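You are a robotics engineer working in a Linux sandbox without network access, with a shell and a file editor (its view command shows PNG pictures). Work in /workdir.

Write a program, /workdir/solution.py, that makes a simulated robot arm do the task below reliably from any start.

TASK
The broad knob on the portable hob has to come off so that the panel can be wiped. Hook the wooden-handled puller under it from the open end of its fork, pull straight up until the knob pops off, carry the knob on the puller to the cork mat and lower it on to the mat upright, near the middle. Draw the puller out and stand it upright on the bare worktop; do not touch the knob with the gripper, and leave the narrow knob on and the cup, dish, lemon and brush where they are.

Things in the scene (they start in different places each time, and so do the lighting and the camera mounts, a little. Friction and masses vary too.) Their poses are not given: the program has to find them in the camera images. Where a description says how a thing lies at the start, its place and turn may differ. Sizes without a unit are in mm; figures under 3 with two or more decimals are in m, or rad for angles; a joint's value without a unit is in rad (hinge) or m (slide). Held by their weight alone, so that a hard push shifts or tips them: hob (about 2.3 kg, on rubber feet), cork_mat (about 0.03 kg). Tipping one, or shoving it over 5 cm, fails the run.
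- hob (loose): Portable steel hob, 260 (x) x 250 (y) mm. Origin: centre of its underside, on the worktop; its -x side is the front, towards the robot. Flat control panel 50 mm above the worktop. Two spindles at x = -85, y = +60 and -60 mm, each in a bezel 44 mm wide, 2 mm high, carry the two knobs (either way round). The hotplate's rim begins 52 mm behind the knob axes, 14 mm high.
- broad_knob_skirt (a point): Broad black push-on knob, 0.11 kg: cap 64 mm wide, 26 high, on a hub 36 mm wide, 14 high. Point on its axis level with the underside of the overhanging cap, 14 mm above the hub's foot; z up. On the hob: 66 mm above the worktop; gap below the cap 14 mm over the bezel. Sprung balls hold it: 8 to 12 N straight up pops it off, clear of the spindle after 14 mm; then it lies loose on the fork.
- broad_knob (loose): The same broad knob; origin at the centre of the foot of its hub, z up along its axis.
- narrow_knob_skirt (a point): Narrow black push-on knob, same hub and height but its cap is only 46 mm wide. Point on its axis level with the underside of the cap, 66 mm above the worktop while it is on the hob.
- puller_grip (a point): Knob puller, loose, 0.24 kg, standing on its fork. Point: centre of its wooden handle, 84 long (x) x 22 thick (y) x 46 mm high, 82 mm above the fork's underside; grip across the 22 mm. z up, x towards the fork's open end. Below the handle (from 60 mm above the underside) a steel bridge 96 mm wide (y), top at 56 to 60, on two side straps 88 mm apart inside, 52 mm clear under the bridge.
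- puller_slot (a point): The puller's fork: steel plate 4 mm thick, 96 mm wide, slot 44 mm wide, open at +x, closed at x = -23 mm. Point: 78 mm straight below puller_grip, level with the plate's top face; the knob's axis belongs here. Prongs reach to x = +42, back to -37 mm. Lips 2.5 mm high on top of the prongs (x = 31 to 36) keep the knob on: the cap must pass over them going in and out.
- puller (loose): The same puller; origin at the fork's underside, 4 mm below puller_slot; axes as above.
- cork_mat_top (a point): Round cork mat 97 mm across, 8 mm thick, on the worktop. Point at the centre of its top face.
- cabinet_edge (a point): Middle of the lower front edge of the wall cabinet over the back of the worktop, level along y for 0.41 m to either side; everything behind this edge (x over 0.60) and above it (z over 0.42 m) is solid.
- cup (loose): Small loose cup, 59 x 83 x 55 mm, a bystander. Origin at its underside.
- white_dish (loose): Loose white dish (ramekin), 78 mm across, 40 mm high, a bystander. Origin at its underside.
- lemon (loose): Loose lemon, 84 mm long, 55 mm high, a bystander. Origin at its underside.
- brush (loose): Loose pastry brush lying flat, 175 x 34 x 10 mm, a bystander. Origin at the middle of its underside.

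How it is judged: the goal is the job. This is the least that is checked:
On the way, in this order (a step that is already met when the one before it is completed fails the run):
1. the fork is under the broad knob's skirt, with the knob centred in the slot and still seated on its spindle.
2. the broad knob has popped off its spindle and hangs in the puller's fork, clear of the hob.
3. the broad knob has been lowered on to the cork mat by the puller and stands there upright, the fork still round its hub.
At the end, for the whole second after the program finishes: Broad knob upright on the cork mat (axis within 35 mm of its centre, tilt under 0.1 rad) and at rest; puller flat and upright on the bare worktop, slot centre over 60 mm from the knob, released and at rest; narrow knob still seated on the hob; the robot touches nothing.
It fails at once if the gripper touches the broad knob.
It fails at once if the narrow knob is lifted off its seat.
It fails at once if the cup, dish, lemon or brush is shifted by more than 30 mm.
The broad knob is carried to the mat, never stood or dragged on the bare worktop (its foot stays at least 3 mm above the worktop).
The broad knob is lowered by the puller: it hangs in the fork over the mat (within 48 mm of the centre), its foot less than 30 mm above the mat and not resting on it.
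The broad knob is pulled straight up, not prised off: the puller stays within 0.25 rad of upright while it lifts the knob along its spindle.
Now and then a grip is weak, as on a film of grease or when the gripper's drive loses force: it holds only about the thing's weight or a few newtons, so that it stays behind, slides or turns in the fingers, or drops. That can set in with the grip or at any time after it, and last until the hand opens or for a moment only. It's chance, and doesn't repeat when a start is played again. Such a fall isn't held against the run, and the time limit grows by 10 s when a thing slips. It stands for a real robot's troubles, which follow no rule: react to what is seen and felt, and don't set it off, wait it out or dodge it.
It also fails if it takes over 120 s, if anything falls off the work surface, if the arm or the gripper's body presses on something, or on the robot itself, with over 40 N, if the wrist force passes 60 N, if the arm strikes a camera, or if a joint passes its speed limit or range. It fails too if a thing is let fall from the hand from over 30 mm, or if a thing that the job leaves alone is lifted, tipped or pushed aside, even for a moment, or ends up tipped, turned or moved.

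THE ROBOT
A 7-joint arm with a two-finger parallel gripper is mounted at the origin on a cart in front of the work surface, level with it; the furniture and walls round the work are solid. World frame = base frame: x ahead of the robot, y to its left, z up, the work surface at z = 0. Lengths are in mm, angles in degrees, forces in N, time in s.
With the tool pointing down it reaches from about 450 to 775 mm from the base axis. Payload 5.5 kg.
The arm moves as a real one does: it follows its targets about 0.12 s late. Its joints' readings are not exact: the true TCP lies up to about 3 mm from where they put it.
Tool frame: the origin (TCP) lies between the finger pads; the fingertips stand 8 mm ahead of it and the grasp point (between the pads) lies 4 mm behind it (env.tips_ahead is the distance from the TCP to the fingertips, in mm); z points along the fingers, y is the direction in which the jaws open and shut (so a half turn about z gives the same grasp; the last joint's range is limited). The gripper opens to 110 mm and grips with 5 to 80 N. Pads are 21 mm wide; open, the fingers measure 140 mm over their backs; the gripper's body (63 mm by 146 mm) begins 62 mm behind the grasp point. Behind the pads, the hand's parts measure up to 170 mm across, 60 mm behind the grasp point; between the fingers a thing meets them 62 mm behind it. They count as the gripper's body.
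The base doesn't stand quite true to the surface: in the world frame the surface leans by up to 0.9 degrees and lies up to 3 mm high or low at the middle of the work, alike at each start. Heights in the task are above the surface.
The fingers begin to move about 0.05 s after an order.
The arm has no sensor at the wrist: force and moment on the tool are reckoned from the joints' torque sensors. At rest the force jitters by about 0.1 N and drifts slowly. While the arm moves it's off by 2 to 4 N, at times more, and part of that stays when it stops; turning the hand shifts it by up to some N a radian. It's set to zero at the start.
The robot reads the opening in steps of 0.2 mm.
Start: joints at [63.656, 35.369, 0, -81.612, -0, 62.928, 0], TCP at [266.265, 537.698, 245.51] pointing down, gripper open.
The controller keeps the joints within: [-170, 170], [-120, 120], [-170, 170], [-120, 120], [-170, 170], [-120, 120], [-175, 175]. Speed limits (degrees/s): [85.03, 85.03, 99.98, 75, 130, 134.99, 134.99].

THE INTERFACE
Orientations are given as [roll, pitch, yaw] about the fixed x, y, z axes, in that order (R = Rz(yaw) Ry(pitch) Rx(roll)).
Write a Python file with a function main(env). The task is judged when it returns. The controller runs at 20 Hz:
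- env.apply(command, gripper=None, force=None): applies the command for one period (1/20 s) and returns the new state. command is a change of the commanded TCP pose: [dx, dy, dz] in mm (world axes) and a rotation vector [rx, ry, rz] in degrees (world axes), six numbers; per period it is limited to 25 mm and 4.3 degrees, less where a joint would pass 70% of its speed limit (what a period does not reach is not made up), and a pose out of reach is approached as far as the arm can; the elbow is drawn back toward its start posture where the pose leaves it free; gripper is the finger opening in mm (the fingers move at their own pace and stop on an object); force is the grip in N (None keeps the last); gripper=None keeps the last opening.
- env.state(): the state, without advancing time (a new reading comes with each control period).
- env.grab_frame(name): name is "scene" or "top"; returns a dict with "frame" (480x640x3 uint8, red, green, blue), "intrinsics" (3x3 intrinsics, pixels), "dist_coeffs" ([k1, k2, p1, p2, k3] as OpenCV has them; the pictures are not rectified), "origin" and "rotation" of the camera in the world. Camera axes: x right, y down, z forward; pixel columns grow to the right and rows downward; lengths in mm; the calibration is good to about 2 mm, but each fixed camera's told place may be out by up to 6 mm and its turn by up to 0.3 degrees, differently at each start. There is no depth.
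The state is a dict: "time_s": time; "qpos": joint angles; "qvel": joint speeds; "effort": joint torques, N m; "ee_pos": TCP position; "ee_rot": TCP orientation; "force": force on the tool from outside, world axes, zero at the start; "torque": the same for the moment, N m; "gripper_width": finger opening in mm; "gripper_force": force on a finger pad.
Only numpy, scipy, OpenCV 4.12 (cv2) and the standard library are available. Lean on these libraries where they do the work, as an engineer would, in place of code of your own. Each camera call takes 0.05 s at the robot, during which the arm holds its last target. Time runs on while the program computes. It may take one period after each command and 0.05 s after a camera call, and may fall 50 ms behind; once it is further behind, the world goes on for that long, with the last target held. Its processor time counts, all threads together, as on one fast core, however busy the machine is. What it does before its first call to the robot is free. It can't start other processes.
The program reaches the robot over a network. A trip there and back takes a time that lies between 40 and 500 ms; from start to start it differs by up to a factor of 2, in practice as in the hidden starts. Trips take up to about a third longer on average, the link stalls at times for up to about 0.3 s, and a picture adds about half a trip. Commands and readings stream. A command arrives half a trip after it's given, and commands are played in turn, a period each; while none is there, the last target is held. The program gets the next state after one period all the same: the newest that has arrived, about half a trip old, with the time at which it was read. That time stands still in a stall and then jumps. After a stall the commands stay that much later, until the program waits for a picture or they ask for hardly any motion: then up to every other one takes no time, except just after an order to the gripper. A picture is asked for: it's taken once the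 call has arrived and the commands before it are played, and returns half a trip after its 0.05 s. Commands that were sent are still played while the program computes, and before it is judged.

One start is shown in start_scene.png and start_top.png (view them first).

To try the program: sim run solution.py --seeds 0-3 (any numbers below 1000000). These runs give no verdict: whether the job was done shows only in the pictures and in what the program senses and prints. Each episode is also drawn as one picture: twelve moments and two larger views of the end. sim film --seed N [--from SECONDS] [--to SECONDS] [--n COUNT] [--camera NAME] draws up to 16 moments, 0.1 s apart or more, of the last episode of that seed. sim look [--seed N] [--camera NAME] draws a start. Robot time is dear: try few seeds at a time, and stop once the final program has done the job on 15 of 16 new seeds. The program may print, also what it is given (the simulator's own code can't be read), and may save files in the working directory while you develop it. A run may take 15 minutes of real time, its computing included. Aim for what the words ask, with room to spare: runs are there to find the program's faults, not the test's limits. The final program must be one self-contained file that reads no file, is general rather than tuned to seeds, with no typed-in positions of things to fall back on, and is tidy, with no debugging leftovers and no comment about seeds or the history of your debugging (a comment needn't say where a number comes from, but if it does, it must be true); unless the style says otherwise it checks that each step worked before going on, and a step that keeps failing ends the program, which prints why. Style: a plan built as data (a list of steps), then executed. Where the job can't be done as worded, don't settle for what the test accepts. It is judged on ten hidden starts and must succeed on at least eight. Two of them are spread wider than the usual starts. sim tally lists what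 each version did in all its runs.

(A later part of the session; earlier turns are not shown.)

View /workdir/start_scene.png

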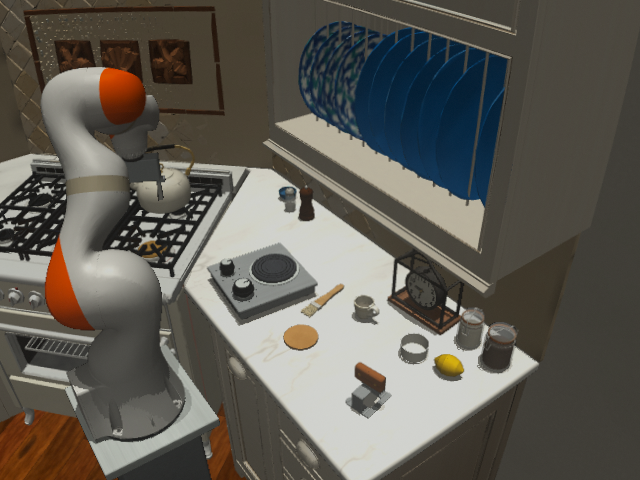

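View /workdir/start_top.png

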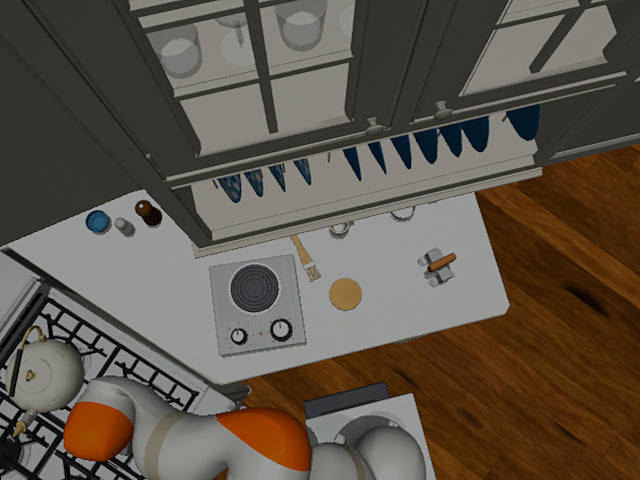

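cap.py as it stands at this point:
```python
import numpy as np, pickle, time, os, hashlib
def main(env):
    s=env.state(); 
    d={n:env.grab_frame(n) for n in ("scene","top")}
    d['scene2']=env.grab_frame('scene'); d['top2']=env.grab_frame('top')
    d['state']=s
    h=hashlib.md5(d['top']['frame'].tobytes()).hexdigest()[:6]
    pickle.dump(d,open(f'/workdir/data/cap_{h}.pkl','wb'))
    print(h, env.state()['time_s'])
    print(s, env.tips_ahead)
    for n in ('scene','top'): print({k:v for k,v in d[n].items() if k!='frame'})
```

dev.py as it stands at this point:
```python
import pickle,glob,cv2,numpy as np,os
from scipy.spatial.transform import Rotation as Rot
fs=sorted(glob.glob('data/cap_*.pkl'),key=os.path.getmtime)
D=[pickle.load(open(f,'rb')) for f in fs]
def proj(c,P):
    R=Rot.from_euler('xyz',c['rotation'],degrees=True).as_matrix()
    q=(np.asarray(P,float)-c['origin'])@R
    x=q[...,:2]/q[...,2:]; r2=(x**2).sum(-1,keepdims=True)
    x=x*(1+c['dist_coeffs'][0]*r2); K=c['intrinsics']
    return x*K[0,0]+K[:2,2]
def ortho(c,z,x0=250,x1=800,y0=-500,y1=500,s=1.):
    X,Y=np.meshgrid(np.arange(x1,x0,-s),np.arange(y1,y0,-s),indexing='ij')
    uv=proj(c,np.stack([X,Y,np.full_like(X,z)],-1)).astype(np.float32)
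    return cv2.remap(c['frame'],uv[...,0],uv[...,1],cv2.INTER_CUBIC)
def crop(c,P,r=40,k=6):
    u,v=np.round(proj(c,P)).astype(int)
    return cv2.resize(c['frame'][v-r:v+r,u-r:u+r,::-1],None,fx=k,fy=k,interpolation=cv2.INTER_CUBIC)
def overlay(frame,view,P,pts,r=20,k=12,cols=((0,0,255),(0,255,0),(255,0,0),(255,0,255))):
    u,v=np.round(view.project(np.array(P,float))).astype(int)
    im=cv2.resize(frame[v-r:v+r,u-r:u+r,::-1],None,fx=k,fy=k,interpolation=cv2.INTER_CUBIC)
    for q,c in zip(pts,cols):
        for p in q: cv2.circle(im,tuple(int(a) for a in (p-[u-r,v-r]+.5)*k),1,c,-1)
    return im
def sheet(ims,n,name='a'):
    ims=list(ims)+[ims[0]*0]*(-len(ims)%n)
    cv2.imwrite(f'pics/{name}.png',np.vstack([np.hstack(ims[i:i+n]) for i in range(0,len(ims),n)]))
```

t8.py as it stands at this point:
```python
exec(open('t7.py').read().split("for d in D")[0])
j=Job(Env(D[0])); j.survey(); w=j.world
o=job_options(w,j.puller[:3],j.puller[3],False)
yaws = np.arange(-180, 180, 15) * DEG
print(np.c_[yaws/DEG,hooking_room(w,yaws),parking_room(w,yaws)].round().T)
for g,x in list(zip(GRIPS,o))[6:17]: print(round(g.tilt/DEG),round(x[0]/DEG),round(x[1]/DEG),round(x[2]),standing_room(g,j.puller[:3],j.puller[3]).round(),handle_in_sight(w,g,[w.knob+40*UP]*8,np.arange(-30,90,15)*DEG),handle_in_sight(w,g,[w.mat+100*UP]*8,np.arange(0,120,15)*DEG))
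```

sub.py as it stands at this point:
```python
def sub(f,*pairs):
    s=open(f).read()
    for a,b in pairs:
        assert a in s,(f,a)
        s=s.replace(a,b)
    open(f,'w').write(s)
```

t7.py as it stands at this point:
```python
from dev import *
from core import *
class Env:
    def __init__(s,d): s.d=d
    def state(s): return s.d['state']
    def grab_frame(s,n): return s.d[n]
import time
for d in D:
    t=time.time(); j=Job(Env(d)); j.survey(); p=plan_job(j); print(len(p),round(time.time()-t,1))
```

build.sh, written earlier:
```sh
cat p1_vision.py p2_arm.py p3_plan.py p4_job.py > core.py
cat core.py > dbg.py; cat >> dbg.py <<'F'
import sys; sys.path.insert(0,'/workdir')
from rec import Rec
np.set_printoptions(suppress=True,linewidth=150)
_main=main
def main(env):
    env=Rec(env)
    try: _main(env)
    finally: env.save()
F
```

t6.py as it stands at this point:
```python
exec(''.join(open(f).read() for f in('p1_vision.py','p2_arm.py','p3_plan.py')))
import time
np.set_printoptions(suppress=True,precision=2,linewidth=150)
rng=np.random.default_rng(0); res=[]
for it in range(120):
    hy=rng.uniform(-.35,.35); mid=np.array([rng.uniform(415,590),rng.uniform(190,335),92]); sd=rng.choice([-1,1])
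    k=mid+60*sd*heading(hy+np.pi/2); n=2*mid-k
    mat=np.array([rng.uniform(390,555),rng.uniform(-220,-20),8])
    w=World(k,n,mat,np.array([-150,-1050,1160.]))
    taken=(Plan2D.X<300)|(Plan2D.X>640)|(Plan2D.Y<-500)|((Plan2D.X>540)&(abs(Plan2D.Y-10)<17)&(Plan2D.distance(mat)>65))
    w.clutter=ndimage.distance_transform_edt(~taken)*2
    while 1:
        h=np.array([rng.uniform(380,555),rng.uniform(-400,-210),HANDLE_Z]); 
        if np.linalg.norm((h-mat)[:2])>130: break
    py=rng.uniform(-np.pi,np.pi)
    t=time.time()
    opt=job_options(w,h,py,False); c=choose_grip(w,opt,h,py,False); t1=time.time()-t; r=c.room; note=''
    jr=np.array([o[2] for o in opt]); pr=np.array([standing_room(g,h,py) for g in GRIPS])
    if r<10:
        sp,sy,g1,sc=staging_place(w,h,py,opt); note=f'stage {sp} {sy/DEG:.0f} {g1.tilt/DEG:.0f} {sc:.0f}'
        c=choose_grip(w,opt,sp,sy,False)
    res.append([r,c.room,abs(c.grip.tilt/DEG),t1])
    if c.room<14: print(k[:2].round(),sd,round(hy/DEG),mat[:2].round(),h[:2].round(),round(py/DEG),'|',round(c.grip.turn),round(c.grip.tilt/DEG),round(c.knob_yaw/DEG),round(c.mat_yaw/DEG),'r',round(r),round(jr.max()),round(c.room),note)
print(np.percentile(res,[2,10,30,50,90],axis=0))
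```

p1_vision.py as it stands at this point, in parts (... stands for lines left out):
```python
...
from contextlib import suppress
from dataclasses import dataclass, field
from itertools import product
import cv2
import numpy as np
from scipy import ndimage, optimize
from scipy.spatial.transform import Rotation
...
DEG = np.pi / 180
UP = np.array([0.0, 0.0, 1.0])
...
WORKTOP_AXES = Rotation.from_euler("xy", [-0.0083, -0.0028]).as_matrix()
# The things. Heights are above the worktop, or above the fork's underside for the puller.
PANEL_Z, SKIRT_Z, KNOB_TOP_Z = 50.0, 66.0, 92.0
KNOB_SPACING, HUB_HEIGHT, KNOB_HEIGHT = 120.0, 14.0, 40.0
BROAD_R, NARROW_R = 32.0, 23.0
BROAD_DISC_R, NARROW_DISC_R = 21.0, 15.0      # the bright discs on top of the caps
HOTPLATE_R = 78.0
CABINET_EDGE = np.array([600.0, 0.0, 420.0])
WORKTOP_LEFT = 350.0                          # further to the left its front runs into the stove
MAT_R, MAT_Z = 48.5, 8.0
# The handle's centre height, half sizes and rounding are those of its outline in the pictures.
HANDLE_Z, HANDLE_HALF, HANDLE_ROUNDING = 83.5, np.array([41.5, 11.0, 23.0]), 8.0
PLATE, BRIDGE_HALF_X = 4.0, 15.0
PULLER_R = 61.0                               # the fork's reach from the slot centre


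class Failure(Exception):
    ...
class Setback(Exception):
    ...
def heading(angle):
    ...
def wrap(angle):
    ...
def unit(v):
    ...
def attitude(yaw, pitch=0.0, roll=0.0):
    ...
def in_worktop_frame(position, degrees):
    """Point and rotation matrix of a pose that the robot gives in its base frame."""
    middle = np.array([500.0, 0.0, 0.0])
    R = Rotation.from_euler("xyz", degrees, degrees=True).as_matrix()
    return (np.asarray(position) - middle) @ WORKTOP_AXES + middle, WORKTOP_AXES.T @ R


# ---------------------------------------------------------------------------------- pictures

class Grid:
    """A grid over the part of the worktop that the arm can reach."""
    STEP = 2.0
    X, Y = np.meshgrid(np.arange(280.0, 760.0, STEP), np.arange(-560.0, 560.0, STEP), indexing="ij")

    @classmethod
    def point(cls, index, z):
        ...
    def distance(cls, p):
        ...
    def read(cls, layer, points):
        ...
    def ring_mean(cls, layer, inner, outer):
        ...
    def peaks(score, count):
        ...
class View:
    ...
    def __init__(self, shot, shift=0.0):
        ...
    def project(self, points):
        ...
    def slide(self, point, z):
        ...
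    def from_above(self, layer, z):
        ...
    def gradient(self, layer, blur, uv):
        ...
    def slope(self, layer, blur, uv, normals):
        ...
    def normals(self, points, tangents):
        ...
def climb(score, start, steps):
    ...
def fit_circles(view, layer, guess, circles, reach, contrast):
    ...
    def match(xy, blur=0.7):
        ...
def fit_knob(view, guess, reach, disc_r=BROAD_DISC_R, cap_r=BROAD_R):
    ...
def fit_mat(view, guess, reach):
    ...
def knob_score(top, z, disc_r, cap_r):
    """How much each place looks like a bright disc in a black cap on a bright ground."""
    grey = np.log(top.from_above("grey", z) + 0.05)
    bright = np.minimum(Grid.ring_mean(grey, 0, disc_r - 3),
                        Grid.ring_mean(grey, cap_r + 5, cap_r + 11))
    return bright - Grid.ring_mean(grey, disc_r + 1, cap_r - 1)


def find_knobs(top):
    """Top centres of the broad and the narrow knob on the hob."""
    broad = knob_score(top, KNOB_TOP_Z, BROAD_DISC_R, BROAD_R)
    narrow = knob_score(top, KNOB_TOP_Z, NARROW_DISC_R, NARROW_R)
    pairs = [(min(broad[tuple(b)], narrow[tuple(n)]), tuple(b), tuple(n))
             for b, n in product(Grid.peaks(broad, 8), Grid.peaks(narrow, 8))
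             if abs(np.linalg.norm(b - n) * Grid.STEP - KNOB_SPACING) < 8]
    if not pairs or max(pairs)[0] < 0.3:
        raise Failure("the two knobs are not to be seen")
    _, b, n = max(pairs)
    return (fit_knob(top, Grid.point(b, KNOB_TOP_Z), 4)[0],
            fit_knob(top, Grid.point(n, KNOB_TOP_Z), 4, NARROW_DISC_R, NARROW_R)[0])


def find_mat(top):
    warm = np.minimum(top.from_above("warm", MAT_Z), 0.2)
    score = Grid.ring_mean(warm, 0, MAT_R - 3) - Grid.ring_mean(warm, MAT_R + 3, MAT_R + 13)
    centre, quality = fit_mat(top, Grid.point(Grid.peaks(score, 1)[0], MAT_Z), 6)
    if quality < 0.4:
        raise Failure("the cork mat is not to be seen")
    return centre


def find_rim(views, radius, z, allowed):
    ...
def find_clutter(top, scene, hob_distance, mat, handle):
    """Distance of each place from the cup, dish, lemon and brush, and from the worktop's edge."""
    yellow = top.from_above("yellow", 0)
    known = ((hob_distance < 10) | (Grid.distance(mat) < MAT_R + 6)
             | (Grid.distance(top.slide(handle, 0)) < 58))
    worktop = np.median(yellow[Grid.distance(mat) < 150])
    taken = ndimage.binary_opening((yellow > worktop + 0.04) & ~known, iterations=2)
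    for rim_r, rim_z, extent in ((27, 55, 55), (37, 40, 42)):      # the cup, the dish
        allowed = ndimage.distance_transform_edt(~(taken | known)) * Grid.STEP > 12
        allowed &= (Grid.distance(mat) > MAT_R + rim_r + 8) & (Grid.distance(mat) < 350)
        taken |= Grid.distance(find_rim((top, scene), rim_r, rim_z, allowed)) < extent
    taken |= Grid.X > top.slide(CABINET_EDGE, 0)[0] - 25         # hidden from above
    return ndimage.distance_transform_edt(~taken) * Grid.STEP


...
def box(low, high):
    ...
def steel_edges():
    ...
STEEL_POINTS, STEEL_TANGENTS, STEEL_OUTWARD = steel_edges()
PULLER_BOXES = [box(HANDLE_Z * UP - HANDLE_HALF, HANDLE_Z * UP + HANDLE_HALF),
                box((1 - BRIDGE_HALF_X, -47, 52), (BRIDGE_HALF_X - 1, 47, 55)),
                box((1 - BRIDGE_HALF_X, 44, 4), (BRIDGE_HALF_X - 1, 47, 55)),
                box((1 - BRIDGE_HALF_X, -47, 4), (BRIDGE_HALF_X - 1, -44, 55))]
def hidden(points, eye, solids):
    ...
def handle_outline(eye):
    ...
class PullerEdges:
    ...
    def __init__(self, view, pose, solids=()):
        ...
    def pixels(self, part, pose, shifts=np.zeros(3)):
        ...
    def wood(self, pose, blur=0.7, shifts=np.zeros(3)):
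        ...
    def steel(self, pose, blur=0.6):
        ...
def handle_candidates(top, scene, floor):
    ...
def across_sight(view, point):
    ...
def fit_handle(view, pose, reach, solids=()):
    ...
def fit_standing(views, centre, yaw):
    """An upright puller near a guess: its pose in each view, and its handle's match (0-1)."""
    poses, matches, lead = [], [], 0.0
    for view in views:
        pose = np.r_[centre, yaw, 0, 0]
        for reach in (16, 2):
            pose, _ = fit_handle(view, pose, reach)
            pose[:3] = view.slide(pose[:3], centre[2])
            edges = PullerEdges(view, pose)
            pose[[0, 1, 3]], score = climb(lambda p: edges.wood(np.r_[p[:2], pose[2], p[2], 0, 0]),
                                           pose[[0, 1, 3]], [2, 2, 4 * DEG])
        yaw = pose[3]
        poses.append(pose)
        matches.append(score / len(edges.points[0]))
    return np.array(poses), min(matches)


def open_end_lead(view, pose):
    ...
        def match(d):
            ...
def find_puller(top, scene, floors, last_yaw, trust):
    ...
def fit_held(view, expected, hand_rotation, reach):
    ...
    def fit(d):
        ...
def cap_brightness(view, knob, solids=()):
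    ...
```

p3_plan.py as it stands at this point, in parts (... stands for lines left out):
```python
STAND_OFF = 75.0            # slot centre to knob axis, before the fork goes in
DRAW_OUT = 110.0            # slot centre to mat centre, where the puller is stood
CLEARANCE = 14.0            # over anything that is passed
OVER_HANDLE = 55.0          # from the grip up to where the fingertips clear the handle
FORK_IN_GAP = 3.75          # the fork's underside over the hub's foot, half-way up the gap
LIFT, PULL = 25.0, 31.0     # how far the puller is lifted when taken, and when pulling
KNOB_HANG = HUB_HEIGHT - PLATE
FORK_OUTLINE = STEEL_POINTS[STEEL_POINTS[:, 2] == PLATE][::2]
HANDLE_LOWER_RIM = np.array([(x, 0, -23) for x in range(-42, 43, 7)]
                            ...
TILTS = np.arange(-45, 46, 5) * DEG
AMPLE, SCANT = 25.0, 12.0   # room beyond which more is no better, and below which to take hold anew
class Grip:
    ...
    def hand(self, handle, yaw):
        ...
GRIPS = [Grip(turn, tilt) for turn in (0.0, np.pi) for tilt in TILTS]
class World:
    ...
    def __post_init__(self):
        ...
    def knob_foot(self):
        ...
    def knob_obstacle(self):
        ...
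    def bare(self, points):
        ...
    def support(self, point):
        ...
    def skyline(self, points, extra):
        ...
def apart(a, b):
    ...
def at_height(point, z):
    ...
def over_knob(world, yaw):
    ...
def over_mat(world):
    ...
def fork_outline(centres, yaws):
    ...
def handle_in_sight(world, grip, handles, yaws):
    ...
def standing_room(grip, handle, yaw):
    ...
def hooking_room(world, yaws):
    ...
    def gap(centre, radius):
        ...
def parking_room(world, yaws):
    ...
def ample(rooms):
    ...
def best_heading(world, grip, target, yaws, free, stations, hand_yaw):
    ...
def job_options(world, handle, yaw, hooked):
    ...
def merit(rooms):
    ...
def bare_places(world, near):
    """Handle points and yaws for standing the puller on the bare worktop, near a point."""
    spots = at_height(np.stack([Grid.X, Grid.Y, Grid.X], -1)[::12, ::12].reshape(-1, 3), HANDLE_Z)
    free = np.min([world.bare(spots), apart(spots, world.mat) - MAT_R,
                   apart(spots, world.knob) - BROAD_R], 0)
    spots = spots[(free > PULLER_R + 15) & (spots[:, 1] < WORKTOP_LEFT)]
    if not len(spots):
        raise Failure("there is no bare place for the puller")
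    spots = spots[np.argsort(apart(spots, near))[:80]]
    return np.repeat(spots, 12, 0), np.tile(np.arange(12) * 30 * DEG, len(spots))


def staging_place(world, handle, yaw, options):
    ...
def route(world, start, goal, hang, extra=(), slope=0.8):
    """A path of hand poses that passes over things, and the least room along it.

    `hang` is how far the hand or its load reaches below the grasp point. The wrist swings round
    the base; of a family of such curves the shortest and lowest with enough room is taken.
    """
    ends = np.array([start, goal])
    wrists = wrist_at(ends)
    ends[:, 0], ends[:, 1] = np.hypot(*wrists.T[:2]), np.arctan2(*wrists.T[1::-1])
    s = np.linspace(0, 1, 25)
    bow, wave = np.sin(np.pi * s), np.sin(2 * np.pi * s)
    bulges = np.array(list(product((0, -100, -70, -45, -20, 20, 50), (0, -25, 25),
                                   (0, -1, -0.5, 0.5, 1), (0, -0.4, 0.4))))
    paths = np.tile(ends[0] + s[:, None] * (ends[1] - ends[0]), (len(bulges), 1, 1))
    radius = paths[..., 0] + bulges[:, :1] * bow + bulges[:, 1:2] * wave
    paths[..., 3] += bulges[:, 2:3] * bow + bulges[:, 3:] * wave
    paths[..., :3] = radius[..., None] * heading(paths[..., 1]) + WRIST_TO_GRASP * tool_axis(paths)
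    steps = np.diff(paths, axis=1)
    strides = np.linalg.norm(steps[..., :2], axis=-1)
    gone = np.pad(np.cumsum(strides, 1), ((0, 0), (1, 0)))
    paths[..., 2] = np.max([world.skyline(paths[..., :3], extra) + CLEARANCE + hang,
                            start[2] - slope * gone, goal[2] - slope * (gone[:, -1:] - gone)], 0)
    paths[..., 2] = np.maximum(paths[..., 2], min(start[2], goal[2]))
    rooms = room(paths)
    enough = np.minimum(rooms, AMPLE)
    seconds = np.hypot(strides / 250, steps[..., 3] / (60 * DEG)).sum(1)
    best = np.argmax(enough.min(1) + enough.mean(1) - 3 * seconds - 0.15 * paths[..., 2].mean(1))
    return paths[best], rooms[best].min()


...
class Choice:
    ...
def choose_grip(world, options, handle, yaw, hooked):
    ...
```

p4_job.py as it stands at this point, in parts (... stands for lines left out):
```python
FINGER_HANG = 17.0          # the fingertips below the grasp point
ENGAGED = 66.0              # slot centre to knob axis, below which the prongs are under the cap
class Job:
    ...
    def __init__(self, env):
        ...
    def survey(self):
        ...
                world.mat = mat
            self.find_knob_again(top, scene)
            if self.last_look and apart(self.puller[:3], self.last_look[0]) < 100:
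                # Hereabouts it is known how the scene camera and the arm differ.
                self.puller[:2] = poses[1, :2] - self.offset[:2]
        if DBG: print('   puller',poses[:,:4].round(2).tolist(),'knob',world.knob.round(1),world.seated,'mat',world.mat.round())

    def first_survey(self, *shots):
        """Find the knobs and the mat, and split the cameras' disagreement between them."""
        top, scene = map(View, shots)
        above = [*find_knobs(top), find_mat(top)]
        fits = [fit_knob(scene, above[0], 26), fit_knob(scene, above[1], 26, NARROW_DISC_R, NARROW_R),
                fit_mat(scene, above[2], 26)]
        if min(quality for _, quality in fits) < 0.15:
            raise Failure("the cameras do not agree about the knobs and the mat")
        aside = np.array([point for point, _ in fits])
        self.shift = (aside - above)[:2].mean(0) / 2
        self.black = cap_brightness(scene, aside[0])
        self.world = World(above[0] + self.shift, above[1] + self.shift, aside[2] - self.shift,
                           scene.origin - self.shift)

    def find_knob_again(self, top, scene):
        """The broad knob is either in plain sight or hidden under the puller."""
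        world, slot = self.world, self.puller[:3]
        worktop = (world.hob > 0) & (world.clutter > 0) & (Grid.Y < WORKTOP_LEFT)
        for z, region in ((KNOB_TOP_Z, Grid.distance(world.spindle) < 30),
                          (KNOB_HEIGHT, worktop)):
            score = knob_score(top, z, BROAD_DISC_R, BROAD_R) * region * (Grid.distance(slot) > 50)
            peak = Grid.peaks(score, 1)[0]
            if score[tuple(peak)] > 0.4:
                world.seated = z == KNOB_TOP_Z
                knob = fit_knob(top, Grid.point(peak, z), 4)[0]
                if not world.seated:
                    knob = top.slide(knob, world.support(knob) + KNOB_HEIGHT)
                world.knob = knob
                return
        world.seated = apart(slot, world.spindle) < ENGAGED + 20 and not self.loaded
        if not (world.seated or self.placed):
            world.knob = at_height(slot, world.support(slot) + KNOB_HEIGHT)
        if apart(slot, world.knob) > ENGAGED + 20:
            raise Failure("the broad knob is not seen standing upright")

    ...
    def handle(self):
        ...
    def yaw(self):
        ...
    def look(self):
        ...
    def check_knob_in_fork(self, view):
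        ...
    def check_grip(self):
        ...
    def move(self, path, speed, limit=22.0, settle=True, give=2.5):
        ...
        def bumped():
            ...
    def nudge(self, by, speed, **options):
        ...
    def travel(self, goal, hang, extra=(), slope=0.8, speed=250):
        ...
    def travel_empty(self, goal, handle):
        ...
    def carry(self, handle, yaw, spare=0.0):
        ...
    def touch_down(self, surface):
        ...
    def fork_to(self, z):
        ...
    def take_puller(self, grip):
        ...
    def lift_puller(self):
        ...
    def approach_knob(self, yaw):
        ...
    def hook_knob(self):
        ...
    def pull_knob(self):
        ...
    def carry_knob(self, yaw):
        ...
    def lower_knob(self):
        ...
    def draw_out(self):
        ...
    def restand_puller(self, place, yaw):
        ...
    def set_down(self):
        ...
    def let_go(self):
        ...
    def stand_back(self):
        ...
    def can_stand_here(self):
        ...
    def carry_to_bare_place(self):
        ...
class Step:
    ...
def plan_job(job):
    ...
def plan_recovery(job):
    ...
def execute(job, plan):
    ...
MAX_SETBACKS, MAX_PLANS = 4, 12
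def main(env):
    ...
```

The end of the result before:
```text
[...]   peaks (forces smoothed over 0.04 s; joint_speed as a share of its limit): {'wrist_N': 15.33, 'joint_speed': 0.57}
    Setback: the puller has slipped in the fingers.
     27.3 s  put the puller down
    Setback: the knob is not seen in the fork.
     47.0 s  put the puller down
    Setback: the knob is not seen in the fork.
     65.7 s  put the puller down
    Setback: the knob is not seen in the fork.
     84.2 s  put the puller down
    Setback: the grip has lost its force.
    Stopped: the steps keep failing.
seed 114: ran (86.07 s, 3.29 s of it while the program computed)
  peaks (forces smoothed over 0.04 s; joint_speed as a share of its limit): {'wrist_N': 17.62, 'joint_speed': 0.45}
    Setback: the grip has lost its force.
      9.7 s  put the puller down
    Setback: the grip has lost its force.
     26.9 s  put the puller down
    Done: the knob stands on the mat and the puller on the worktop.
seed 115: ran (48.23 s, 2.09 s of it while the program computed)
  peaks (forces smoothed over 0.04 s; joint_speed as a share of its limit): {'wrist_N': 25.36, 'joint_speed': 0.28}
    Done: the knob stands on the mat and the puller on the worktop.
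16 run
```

```bash
cd /workdir; grep 'drawn' final1.txt | grep '102\|111\|113\|108'; grep -A14 'seed 108: ' final1.txt; grep -A32 'seed 113: ' final1.txt; sim run cap.py --seeds 102 | grep -A1 printed; sim run cap.py --seeds 111 | grep -A1 printed; cp $(grep '113 drawn' final1.txt | sed 's/.*: //') pics/c.png; python3 - <<'E'
from dev import *
cv2.imwrite('pics/a.png',np.vstack([np.hstack([d['scene']['frame'],d['top']['frame']]) for d in D[-2:]])[:,:,::-1])
E
```

View /workdir/pics/a.png

View /workdir/pics/c.png

```text
seed 108 drawn, picture: /workdir/pics/film_58_108.png
seed 111 drawn, picture: /workdir/pics/film_58_111.png
seed 113 drawn, picture: /workdir/pics/film_58_113.png
seed 108: ran (68.9 s, 2.59 s of it while the program computed)
  peaks (forces smoothed over 0.04 s; joint_speed as a share of its limit): {'wrist_N': 15.8, 'joint_speed': 0.6}
  printed:
      0.0 s  take the puller
      8.7 s  lift the puller
      9.9 s  stand it within better reach
     15.8 s  stand back
     22.0 s  take the puller
     30.0 s  lift the puller
     31.2 s  bring the fork to the knob
     40.4 s  hook the knob
     46.5 s  pull the knob
     49.2 s  carry the knob to the mat
     53.4 s  lower the knob
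     56.2 s  draw the puller out
seed 113: ran (101.67 s, 5.25 s of it while the program computed)
  peaks (forces smoothed over 0.04 s; joint_speed as a share of its limit): {'wrist_N': 15.33, 'joint_speed': 0.57}
  printed:
      0.0 s  take the puller
      8.0 s  lift the puller
      9.4 s  bring the fork to the knob
     17.2 s  hook the knob
     23.6 s  pull the knob
    Setback: the puller has slipped in the fingers.
     27.3 s  put the puller down
     29.8 s  stand back
     33.1 s  take the puller
     39.8 s  hook the knob
     43.3 s  pull the knob
    Setback: the knob is not seen in the fork.
     47.0 s  put the puller down
     49.5 s  stand back
     52.8 s  take the puller
     59.7 s  hook the knob
     62.0 s  pull the knob
    Setback: the knob is not seen in the fork.
     65.7 s  put the puller down
     68.2 s  stand back
     71.5 s  take the puller
     78.3 s  hook the knob
     80.5 s  pull the knob
    Setback: the knob is not seen in the fork.
     84.2 s  put the puller down
     86.7 s  stand back
     90.0 s  take the puller
     96.6 s  hook the knob
     98.8 s  pull the knob
    Setback: the grip has lost its force.
  printed:
    9fb041 1.8
  printed:
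    2d346c 1.775
```

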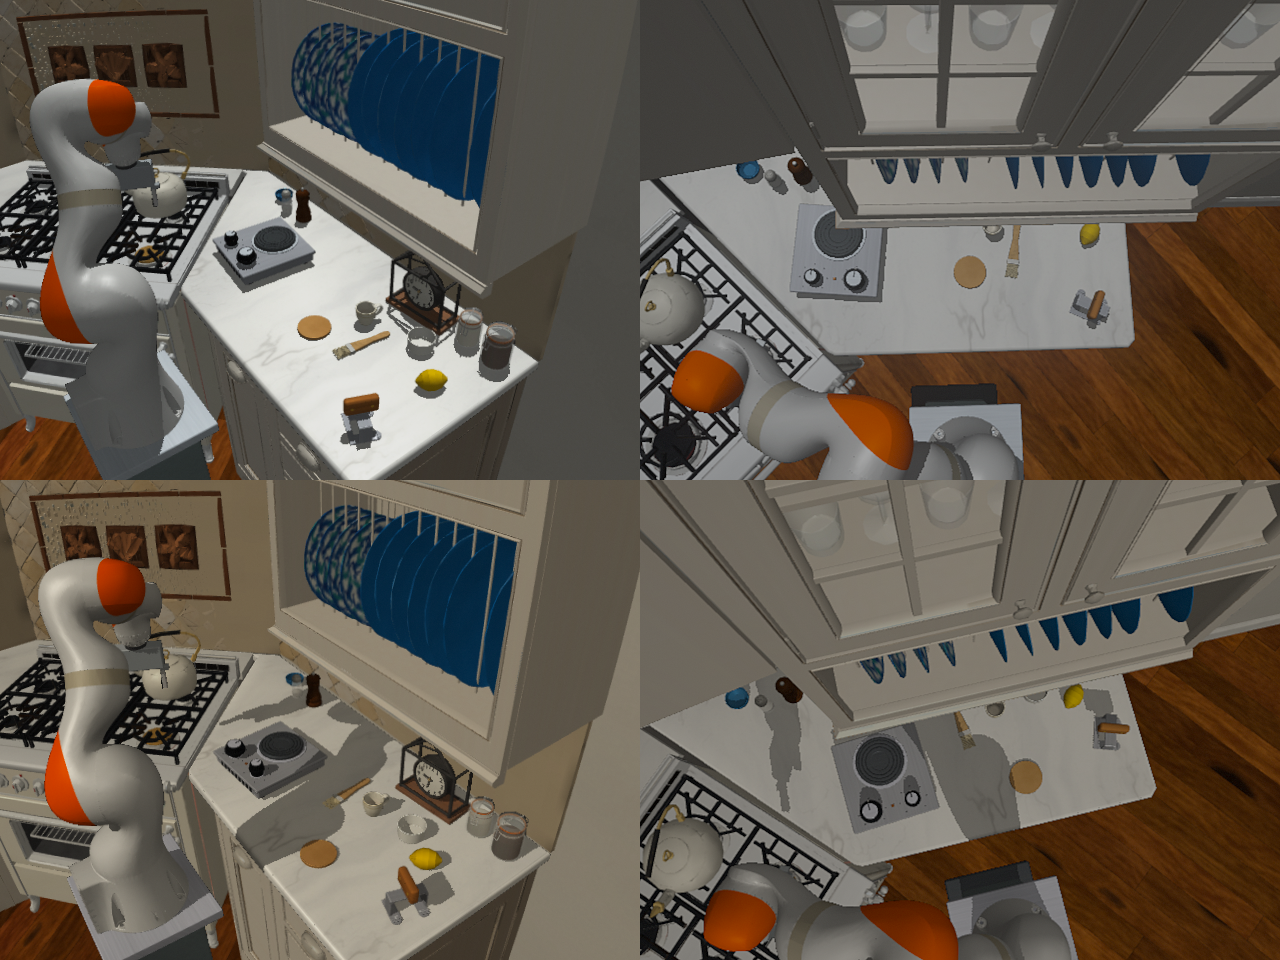

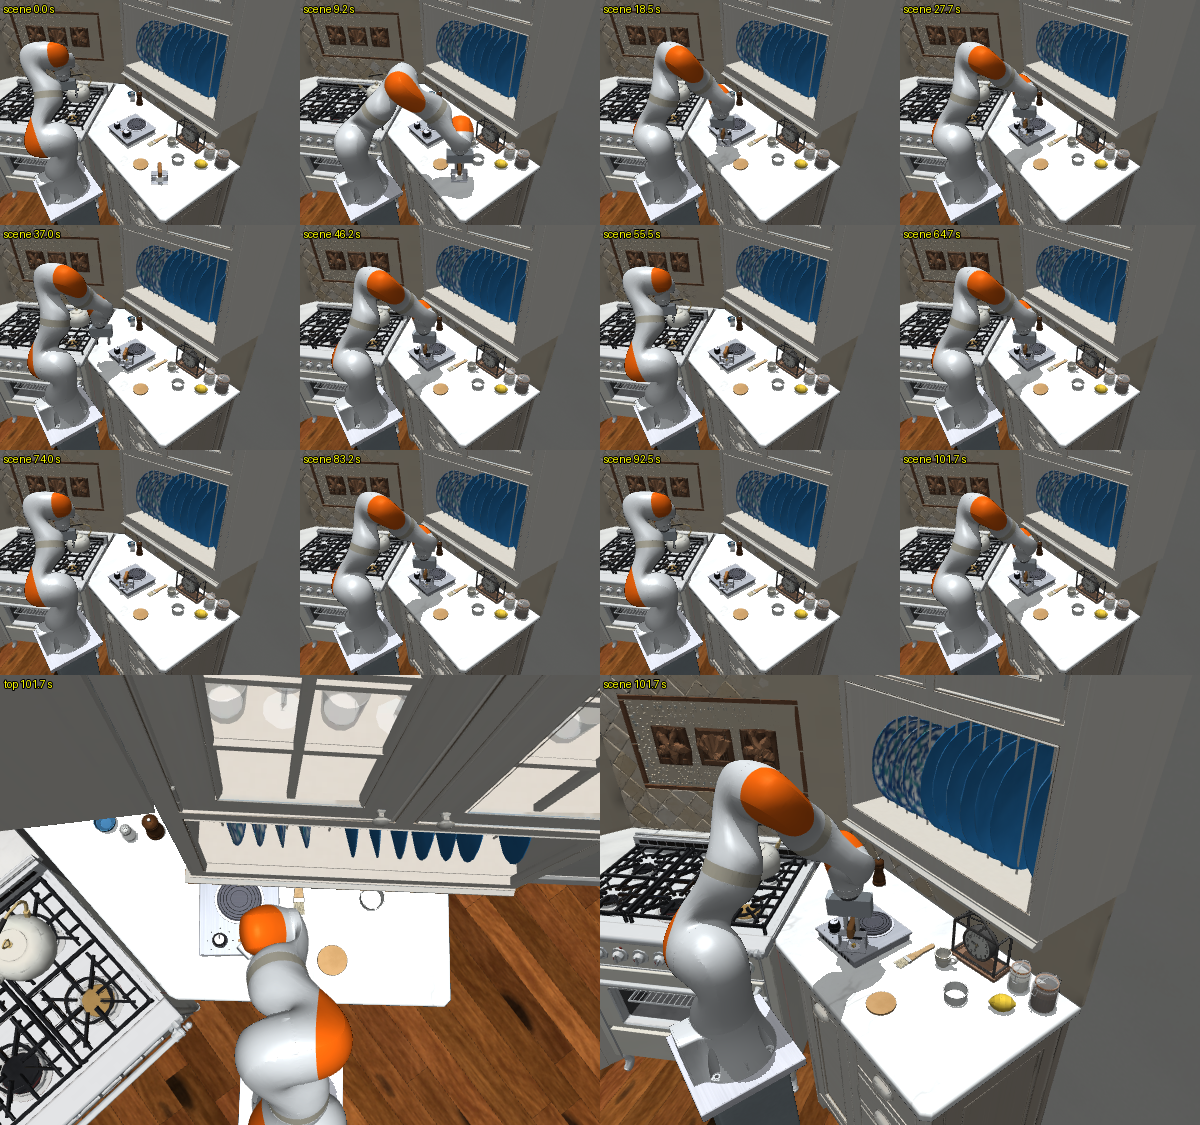

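```bash
cd /workdir; for r in "22 29" "42 49"; do set -- $r; p=$(sim film --seed 113 --from $1 --to $2 --n 6 --camera scene | sed 's/.*: //'); cp $p pics/s$1.png; done; python3 -c "
import cv2
a=cv2.imread('pics/s22.png');print(a.shape)"; cat > t8.py <<'E'
from dev import *
from core import *
exec(open('t7.py').read().split("for d in D")[0])
np.set_printoptions(suppress=True,precision=2,linewidth=150)
d=D[-2]; top,sc=View(d['top']),View(d['scene']); b,n=find_knobs(top); m=find_mat(top); print(b,n,m,fit_knob(sc,b,26),fit_knob(sc,n,26,15,23),fit_mat(sc,m,26))
br=knob_score(top,92,21,32);na=knob_score(top,92,15,23)
for s in(br,na): print([(Grid.point(p,0)[:2].tolist(),round(float(s[tuple(p)]),2)) for p in Grid.peaks(s,12)])
j=Job(Env(D[-1])); j.survey(); p=plan_job(j); print([(s.name,s.arguments) for s in p]); g=p[0].arguments[0]; h=j.puller[:3]
ab=g.hand(h+55*UP,j.puller[3]); path,sp=route(j.world,j.arm.hand,ab,17,[j.world.knob_obstacle,(h,41.5,106.5)],.3); print(np.c_[path,wrist_at(path),room(path)])
E
python3 t8.py
```

View /workdir/pics/s22.png

```text
(600, 1200, 3)
[391.92 557.58  92.  ] [273.96 492.01  92.  ] [541.04 -21.02   8.  ] (array([375.59, 579.09,  92.  ]), np.float64(0.2978933440902755)) (array([289.79, 482.33,  92.  ]), np.float64(0.14898838636690823)) (array([529.72, -24.6 ,   8.  ]), np.float64(0.8836725319116701))
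[([390.0, 558.0], 0.88), ([516.0, 310.0], 0.74), ([308.0, 472.0], 0.46), ([280.0, 426.0], 0.45), ([282.0, 508.0], 0.45), ([358.0, 524.0], 0.32), ([430.0, 530.0], 0.28), ([532.0, 436.0], 0.27), ([436.0, -336.0], 0.26), ([342.0, 504.0], 0.26), ([486.0, 268.0], 0.26), ([328.0, 428.0], 0.26)]
[([280.0, 500.0], 0.68), ([528.0, 428.0], 0.66), ([280.0, 434.0], 0.62), ([340.0, 558.0], 0.35), ([300.0, 462.0], 0.35), ([404.0, 558.0], 0.34), ([478.0, 326.0], 0.3), ([316.0, 480.0], 0.29), ([364.0, 526.0], 0.27), ([312.0, 528.0], 0.26), ([508.0, 300.0], 0.26), ([372.0, 558.0], 0.25)]
   lead -35 match 0.7 miss 2.9
   puller [[508.17, -411.1, 83.5, 4.38], [510.09, -413.33, 83.5, 4.39]] knob [441.4 304.   92. ] True mat [ 438. -150.    8.]
   choice 0.0 -25 -90 -75 room 20
[('take the puller', (Grip(turn=0.0, tilt=np.float64(-0.4363323129985824)),)), ('lift the puller', ()), ('bring the fork to the knob', (np.float64(-1.5707963267948966),)), ('hook the knob', ()), ('pull the knob', ()), ('carry the knob to the mat', (np.float64(-1.3089969389957472),)), ('lower the knob', ()), ('draw the puller out', ()), ('stand the puller', ()), ('stand back', ())]
[[ 266.97  535.59  254.62    1.11    0.    266.97  535.59  526.12   51.45]
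 [ 305.37  506.35  240.14    0.95   -0.02  308.25  510.36  511.59   52.32]
 [ 340.14  474.79  226.05    0.79   -0.04  347.09  481.8   497.37   53.18]
 [ 371.23  441.12  212.3     0.64   -0.05  383.06  450.    483.4    54.06]
 [ 398.61  405.47  198.82    0.51   -0.07  415.8   415.16  469.6    54.99]
 [ 422.27  367.93  185.51    0.4    -0.09  444.94  377.59  455.88   55.94]
 [ 442.15  328.59  172.28    0.31   -0.11  470.27  337.7   442.17   40.69]
 [ 458.22  287.6   159.07    0.24   -0.13  491.66  295.94  428.37   23.64]
 [ 470.54  245.17  145.82    0.2    -0.15  509.14  252.82  414.45   11.02]
 [ 479.27  201.66  138.5     0.16   -0.16  522.91  208.83  406.37   -1.72]
 [ 484.7   157.48  138.5     0.14   -0.18  533.3   164.39  405.53  -11.75]
 [ 487.22  113.09  138.5     0.13   -0.2   540.73  119.83  404.59  -18.76]
 [ 487.3    68.99  138.5     0.11   -0.22  545.72   75.32  403.56  -23.29]
 [ 485.43   25.68  138.5     0.08   -0.24  548.78   30.88  402.45  -25.86]
 [ 482.07  -16.37  138.5     0.04   -0.25  550.38  -13.61  401.25  -26.95]
 [ 477.75  -56.73  138.5    -0.02   -0.27  550.86  -58.42  399.97  -26.93]
 [ 473.04  -95.08  138.5    -0.11   -0.29  550.4  -103.92  398.59  -25.98]
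 [ 468.71 -131.23  138.5    -0.24   -0.31  549.02 -150.49  397.14  -24.13]
 [ 465.75 -165.34  138.5    -0.39   -0.33  546.47 -198.53  395.59  -21.17]
 [ 465.33 -198.09  138.5    -0.58   -0.35  542.32 -248.33  393.96  -16.71]
 [ 468.52 -230.91  138.5    -0.8    -0.36  535.95 -300.03  392.25  -16.19]
 [ 475.86 -266.06  138.5    -1.05   -0.38  526.61 -353.57  390.45  -13.75]
 [ 486.74 -306.36  138.5    -1.32   -0.4   513.46 -408.65  388.57   -7.13]
 [ 499.04 -354.51  138.5    -1.6    -0.42  495.69 -464.71  386.61    5.45]
 [ 509.13 -412.21  138.5    -1.9    -0.44  472.55 -520.96  384.56   25.19]]
```

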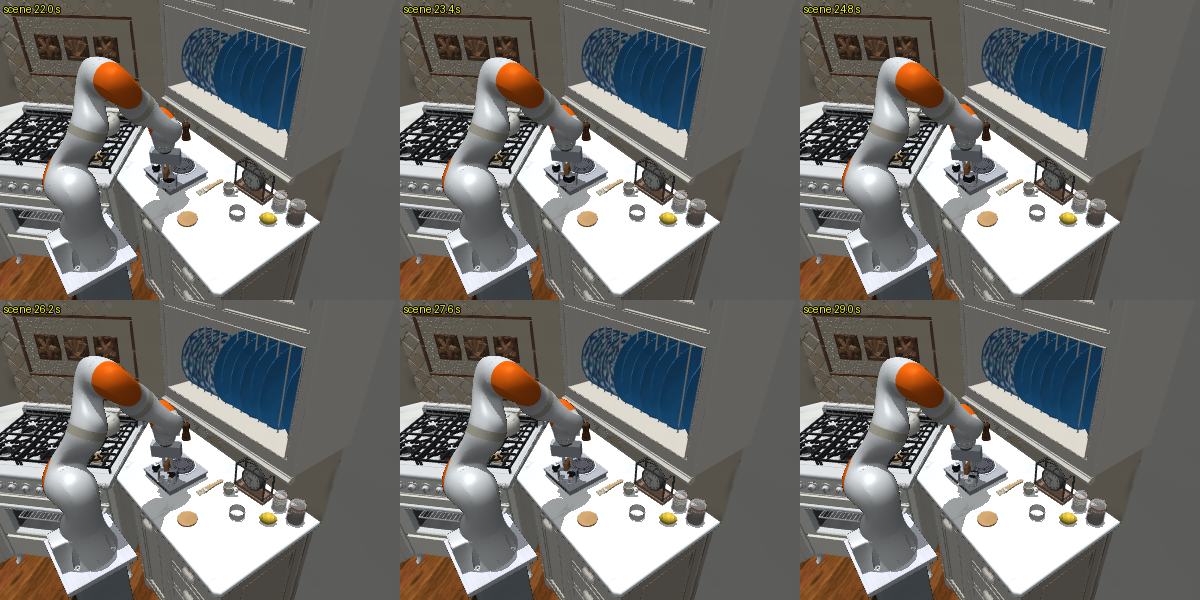

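```bash
cd /workdir; python3 - <<'E'
from sub import sub
sub('p1_vision.py',
("WORKTOP_LEFT = 350.0                          # further to the left its front runs into the stove\n",""),
('''indexing="ij")

''','''indexing="ij")
    STOVE = Y - X > 75                        # beyond the worktop's slanting left edge

'''),
("    return bright - Grid.ring_mean(grey, disc_r + 1, cap_r - 1)","    return (bright - Grid.ring_mean(grey, disc_r + 1, cap_r - 1)) * ~Grid.STOVE"),
("    taken |= Grid.X > top.slide","    taken |= Grid.STOVE\n    taken |= Grid.X > top.slide"),
("    poses, matches, lead = [], [], 0.0\n","    poses, matches = [], []\n"))
s=open('p1_vision.py').read()
a=s.index("    pairs = [(min(broad"); b=s.index("def find_mat")
s=s[:a]+'''    pairs = [(fit_knob(top, Grid.point(b, KNOB_TOP_Z), 4),
              fit_knob(top, Grid.point(n, KNOB_TOP_Z), 4, NARROW_DISC_R, NARROW_R))
             for b, n in product(Grid.peaks(broad, 6), Grid.peaks(narrow, 6))
             if abs(np.linalg.norm(b - n) * Grid.STEP - KNOB_SPACING) < 8
             and min(broad[tuple(b)], narrow[tuple(n)]) > 0.15]
    if not pairs:
        raise Failure("the two knobs are not to be seen")
    if DBG: print('   pairs',[(round(b[1],2),round(n[1],2),round(broad.max(),2)) for b,n in pairs])
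    return [centre for centre, _ in max(pairs, key=lambda pair: pair[0][1] + pair[1][1])]


'''+s[b:]
open('p1_vision.py','w').write(s)
sub('p3_plan.py',("spots[(free > PULLER_R + 15) & (spots[:, 1] < WORKTOP_LEFT)]","spots[free > PULLER_R + 15]"),
('''    bulges = np.array(list(product((0, -100, -70, -45, -20, 20, 50), (0, -25, 25),
                                   (0, -1, -0.5, 0.5, 1), (0, -0.4, 0.4))))
''','''    shapes = np.array(list(product((0, -60, -30, 20, 50), (0, -25, 25), (0, -1, -0.5, 0.5, 1),
                                   (0, -0.4, 0.4), (900, 500, 475))))
    out_bow, out_wave, turn_bow, turn_wave, most_x = shapes.T[..., None]
'''),
("len(bulges)","len(shapes)"),
('''    radius = paths[..., 0] + bulges[:, :1] * bow + bulges[:, 1:2] * wave
    paths[..., 3] += bulges[:, 2:3] * bow + bulges[:, 3:] * wave
''','''    most_x = np.maximum(most_x, np.maximum(wrists[0, 0] - 600 * s, wrists[1, 0] - 600 * (1 - s)))
    radius = np.minimum(paths[..., 0] + out_bow * bow + out_wave * wave, most_x / np.cos(paths[..., 1]))
    paths[..., 3] += turn_bow * bow + turn_wave * wave
'''))
sub('p4_job.py',(" & (Grid.Y < WORKTOP_LEFT)",""),("first_survey(self, *shots)","first_survey(self, *shots)"),("for _, quality in fits) < 0.15","for _, quality in fits) < 0.1"))
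sub('t6.py',("rng.uniform(380,555),rng.uniform(-400,-210)","rng.uniform(370,565),rng.uniform(-440,-210)"),("Plan2D","Grid"),("range(120)","range(150)"),
("        c=choose_grip(w,opt,sp,sy,False)","        c2=choose_grip(w,opt,sp,sy,False)\n        if min(sc,c2.room)>r+4: c=c2; G=g1"),
("; note=''","; note=''; G=c.grip"),("r<10","r<12"),
("    res.append([r,c.room,","""    L=np.array([267,535.6,254.6,1.11,0]); pk=at_height(mat-110*heading(c.mat_yaw),83.5)
    ra=route(w,L,G.hand(h+55*UP,py),17,[w.knob_obstacle,(h,41.5,106.5)],.3)[1]; rb=route(w,c.grip.hand(pk,c.mat_yaw),L,17,[(mat,32,48),(pk,41.5,106.5)],.3)[1]; note+=f' reach {ra:.0f} back {rb:.0f}'
    res.append([ra,rb,r,c.room,"""),("if c.room<14","if min(c.room,ra,rb)<9"))
E
sh build.sh; python3 t7.py | grep 'pairs\|choice' | paste - -; python3 t6.py; sim run dbg.py --seeds 113 | head -60
```

```text
   pairs [(np.float64(0.6), np.float64(0.51), np.float32(1.48)), (np.float64(0.14), np.float64(0.13), np.float32(1.48))]	   choice 0.0 10 22 68 room 27
   pairs [(np.float64(0.67), np.float64(0.61), np.float32(1.46)), (np.float64(0.1), np.float64(0.1), np.float32(1.46)), (np.float64(0.08), np.float64(0.11), np.float32(1.46))]	   choice 0.0 10 98 60 room 26
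   pairs [(np.float64(0.59), np.float64(0.53), np.float32(1.28)), (np.float64(0.08), np.float64(0.09), np.float32(1.28))]	   choice 0.0 15 82 38 room 25
   pairs [(np.float64(0.61), np.float64(0.52), np.float32(1.05)), (np.float64(0.11), np.float64(0.21), np.float32(1.05))]	   choice 0.0 -45 135 105 room 18
   pairs [(np.float64(0.68), np.float64(0.64), np.float32(1.28))]	   choice 0.0 10 -15 68 room 26
   pairs [(np.float64(0.69), np.float64(0.61), np.float32(1.37))]	   choice 0.0 15 -22 30 room 23
   pairs [(np.float64(0.59), np.float64(0.53), np.float32(0.97))]	   choice 0.0 10 7 38 room 24
   pairs [(np.float64(0.65), np.float64(0.58), np.float32(1.28)), (np.float64(0.11), np.float64(0.16), np.float32(1.28)), (np.float64(0.14), np.float64(0.07), np.float32(1.28))]	   choice 0.0 -45 120 112 room 25
   pairs [(np.float64(0.66), np.float64(0.64), np.float32(1.27)), (np.float64(0.12), np.float64(0.09), np.float32(1.27))]	   choice 0.0 10 -7 7 room 29
   pairs [(np.float64(0.62), np.float64(0.56), np.float32(1.29)), (np.float64(0.62), np.float64(0.09), np.float32(1.29)), (np.float64(0.12), np.float64(0.07), np.float32(1.29))]	   choice 0.0 20 -7 -82 room 29
   pairs [(np.float64(0.55), np.float64(0.48), np.float32(0.83))]	   choice 0.0 5 0.0 30 room 26
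   pairs [(np.float64(0.62), np.float64(0.56), np.float32(1.54)), (np.float64(0.09), np.float64(0.12), np.float32(1.54)), (np.float64(0.11), np.float64(0.2), np.float32(1.54))]	   choice 0.0 10 -22 -112 room 25
   pairs [(np.float64(0.52), np.float64(0.43), np.float32(0.74)), (np.float64(0.52), np.float64(0.13), np.float32(0.74)), (np.float64(0.14), np.float64(0.14), np.float32(0.74))]	   choice 0.0 15 7 -52 room 28
   pairs [(np.float64(0.6), np.float64(0.58), np.float32(1.36)), (np.float64(0.1), np.float64(0.09), np.float32(1.36))]	   choice 0.0 -25 -90 -75 room 25
[602. 155.] -1 19 [550. -42.] [ 530. -330.] -96 | 0 -45 158 105 r 5 9 5 stage [ 496.  -320.    83.5] 270 -45 20 reach 20 back 9
[463. 195.] -1 -18 [551. -65.] [ 430. -378.] 131 | 3 -20 -30 60 r 6 7 6 stage [ 424.  -368.    83.5] 0 -10 38 reach 17 back 32
[470. 132.] -1 -16 [ 531. -192.] [ 560. -324.] 91 | 0 15 90 45 r -2 27 26 stage [ 544.  -320.    83.5] 0 45 6 reach 4 back 45
[553. 386.] 1 19 [ 490. -117.] [ 532. -290.] -91 | 0 45 -7 -82 r 8 28 8 stage [ 496.  -296.    83.5] 270 -45 12 reach 8 back 20
[[10.15 17.55 -0.34  8.99  0.    0.21]
 [20.8  28.97  9.83 14.7   5.    0.23]
 [28.32 35.46 18.89 21.57 10.    0.28]
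 [35.45 40.89 24.59 25.02 15.    0.32]
 [45.47 51.45 29.4  29.4  25.    0.46]]
seed 113: ran (65.35 s, 3.54 s of it while the program computed)
  peaks (forces smoothed over 0.04 s; joint_speed as a share of its limit): {'wrist_N': 19.78, 'joint_speed': 0.49}
  printed:
       pairs [(np.float64(0.62), np.float64(0.57), np.float32(0.93))]
       lead 24 match 0.46 miss 3.6
       puller [[461.15, -278.9, 83.5, 0.94], [464.5, -280.26, 83.5, 0.93]] knob [491.4 124.   92. ] True mat [ 439. -117.    8.]
       choice 0.0 5 45 75 room 30
      0.0 s  take the puller
          route room 40 z 255.0
          held 28 0.68 pitch 3.8 gain 3.0 129
          look [-0.9  1.4] allowed 16.0 offset [0. 0. 0.]
      8.0 s  lift the puller
    Setback: the grip has lost its force.
      9.6 s  put the puller down
     11.8 s  stand back
          route room 40 z 255.0
       lead 17 match 0.46 miss 3.6
       puller [[458.68, -277.33, 83.5, 0.94], [461.99, -278.72, 83.5, 0.93]] knob [491.4 124.   92. ] True mat [ 439. -117.    8.]
       choice 0.0 5 45 75 room 30
     16.5 s  take the puller
          route room 40 z 255.0
          held 28 0.68 pitch 3.7 gain 2.4 129
          look [-1.3  2.7] allowed 16.0 offset [0. 0. 0.]
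     24.4 s  lift the puller
          held 27 0.66 pitch 1.6 gain 1.6 128
          look [-0.1  0.1] allowed 4.5 offset [1.3 3.6 0. ]
     25.9 s  bring the fork to the knob
          route room 46 z 190.0
          held 29 0.7 pitch 2.6 gain 2.4 89
          look [-1.9 -1.1] allowed 8.0 offset [1.3 3.8 0. ]
          touch -0.1 [-1.6 -0.4  4.7]
     33.8 s  hook the knob
          held 29 0.69 pitch 2.4 gain 0.4 95
          look [-0.4  0.4] allowed 4.5 offset [-1.3  3.   0.1]
          blocked 26.0 -8.5 -0.6 1.7
          held 27 0.68 pitch -0.4 gain 0.1 78
          look [-0.2 -0. ] allowed 5.1 offset [-1.3  3.7  0.1]
          slot err 0.1 0.2
     41.9 s  pull the knob
          held 27 0.68 pitch 3.3 gain 1.1 77
          look [0.3 0.4] allowed 4.5 offset [-1.5  3.8  0.1]
          cap 0.028634988 0.03639272
     44.9 s  carry the knob to the mat
          route room 44 z 174.0
          held 29 0.67 pitch 0.4 gain 0.2 96
          look [ 2.1 -0.3] allowed 9.1 offset [-0.9  4.2  0.1]
          cap 0.031784147 0.03639272
     48.7 s  lower the knob
          mat force 22.0
     51.6 s  draw the puller out
          held 29 0.66 pitch 0.3 gain 0.1 96
          look [-0.  -0.6] allowed 4.5 offset [0.6 2.6 2.4]
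     55.5 s  stand the puller
     57.2 s  stand back
          route room 51 z 255.0
       lead 19 match 0.51 miss 3.0
       puller [[408.3, -222.67, 83.5, 1.32], [411.16, -221.71, 83.5, 1.29]] knob [ 437.1 -114.7   48. ] False mat [ 439. -117.    8.]
    Done: the knob stands on the mat and the puller on the worktop.
    saved 3014_1311
seed 113 drawn, picture: /workdir/pics/film_61_113.png
```

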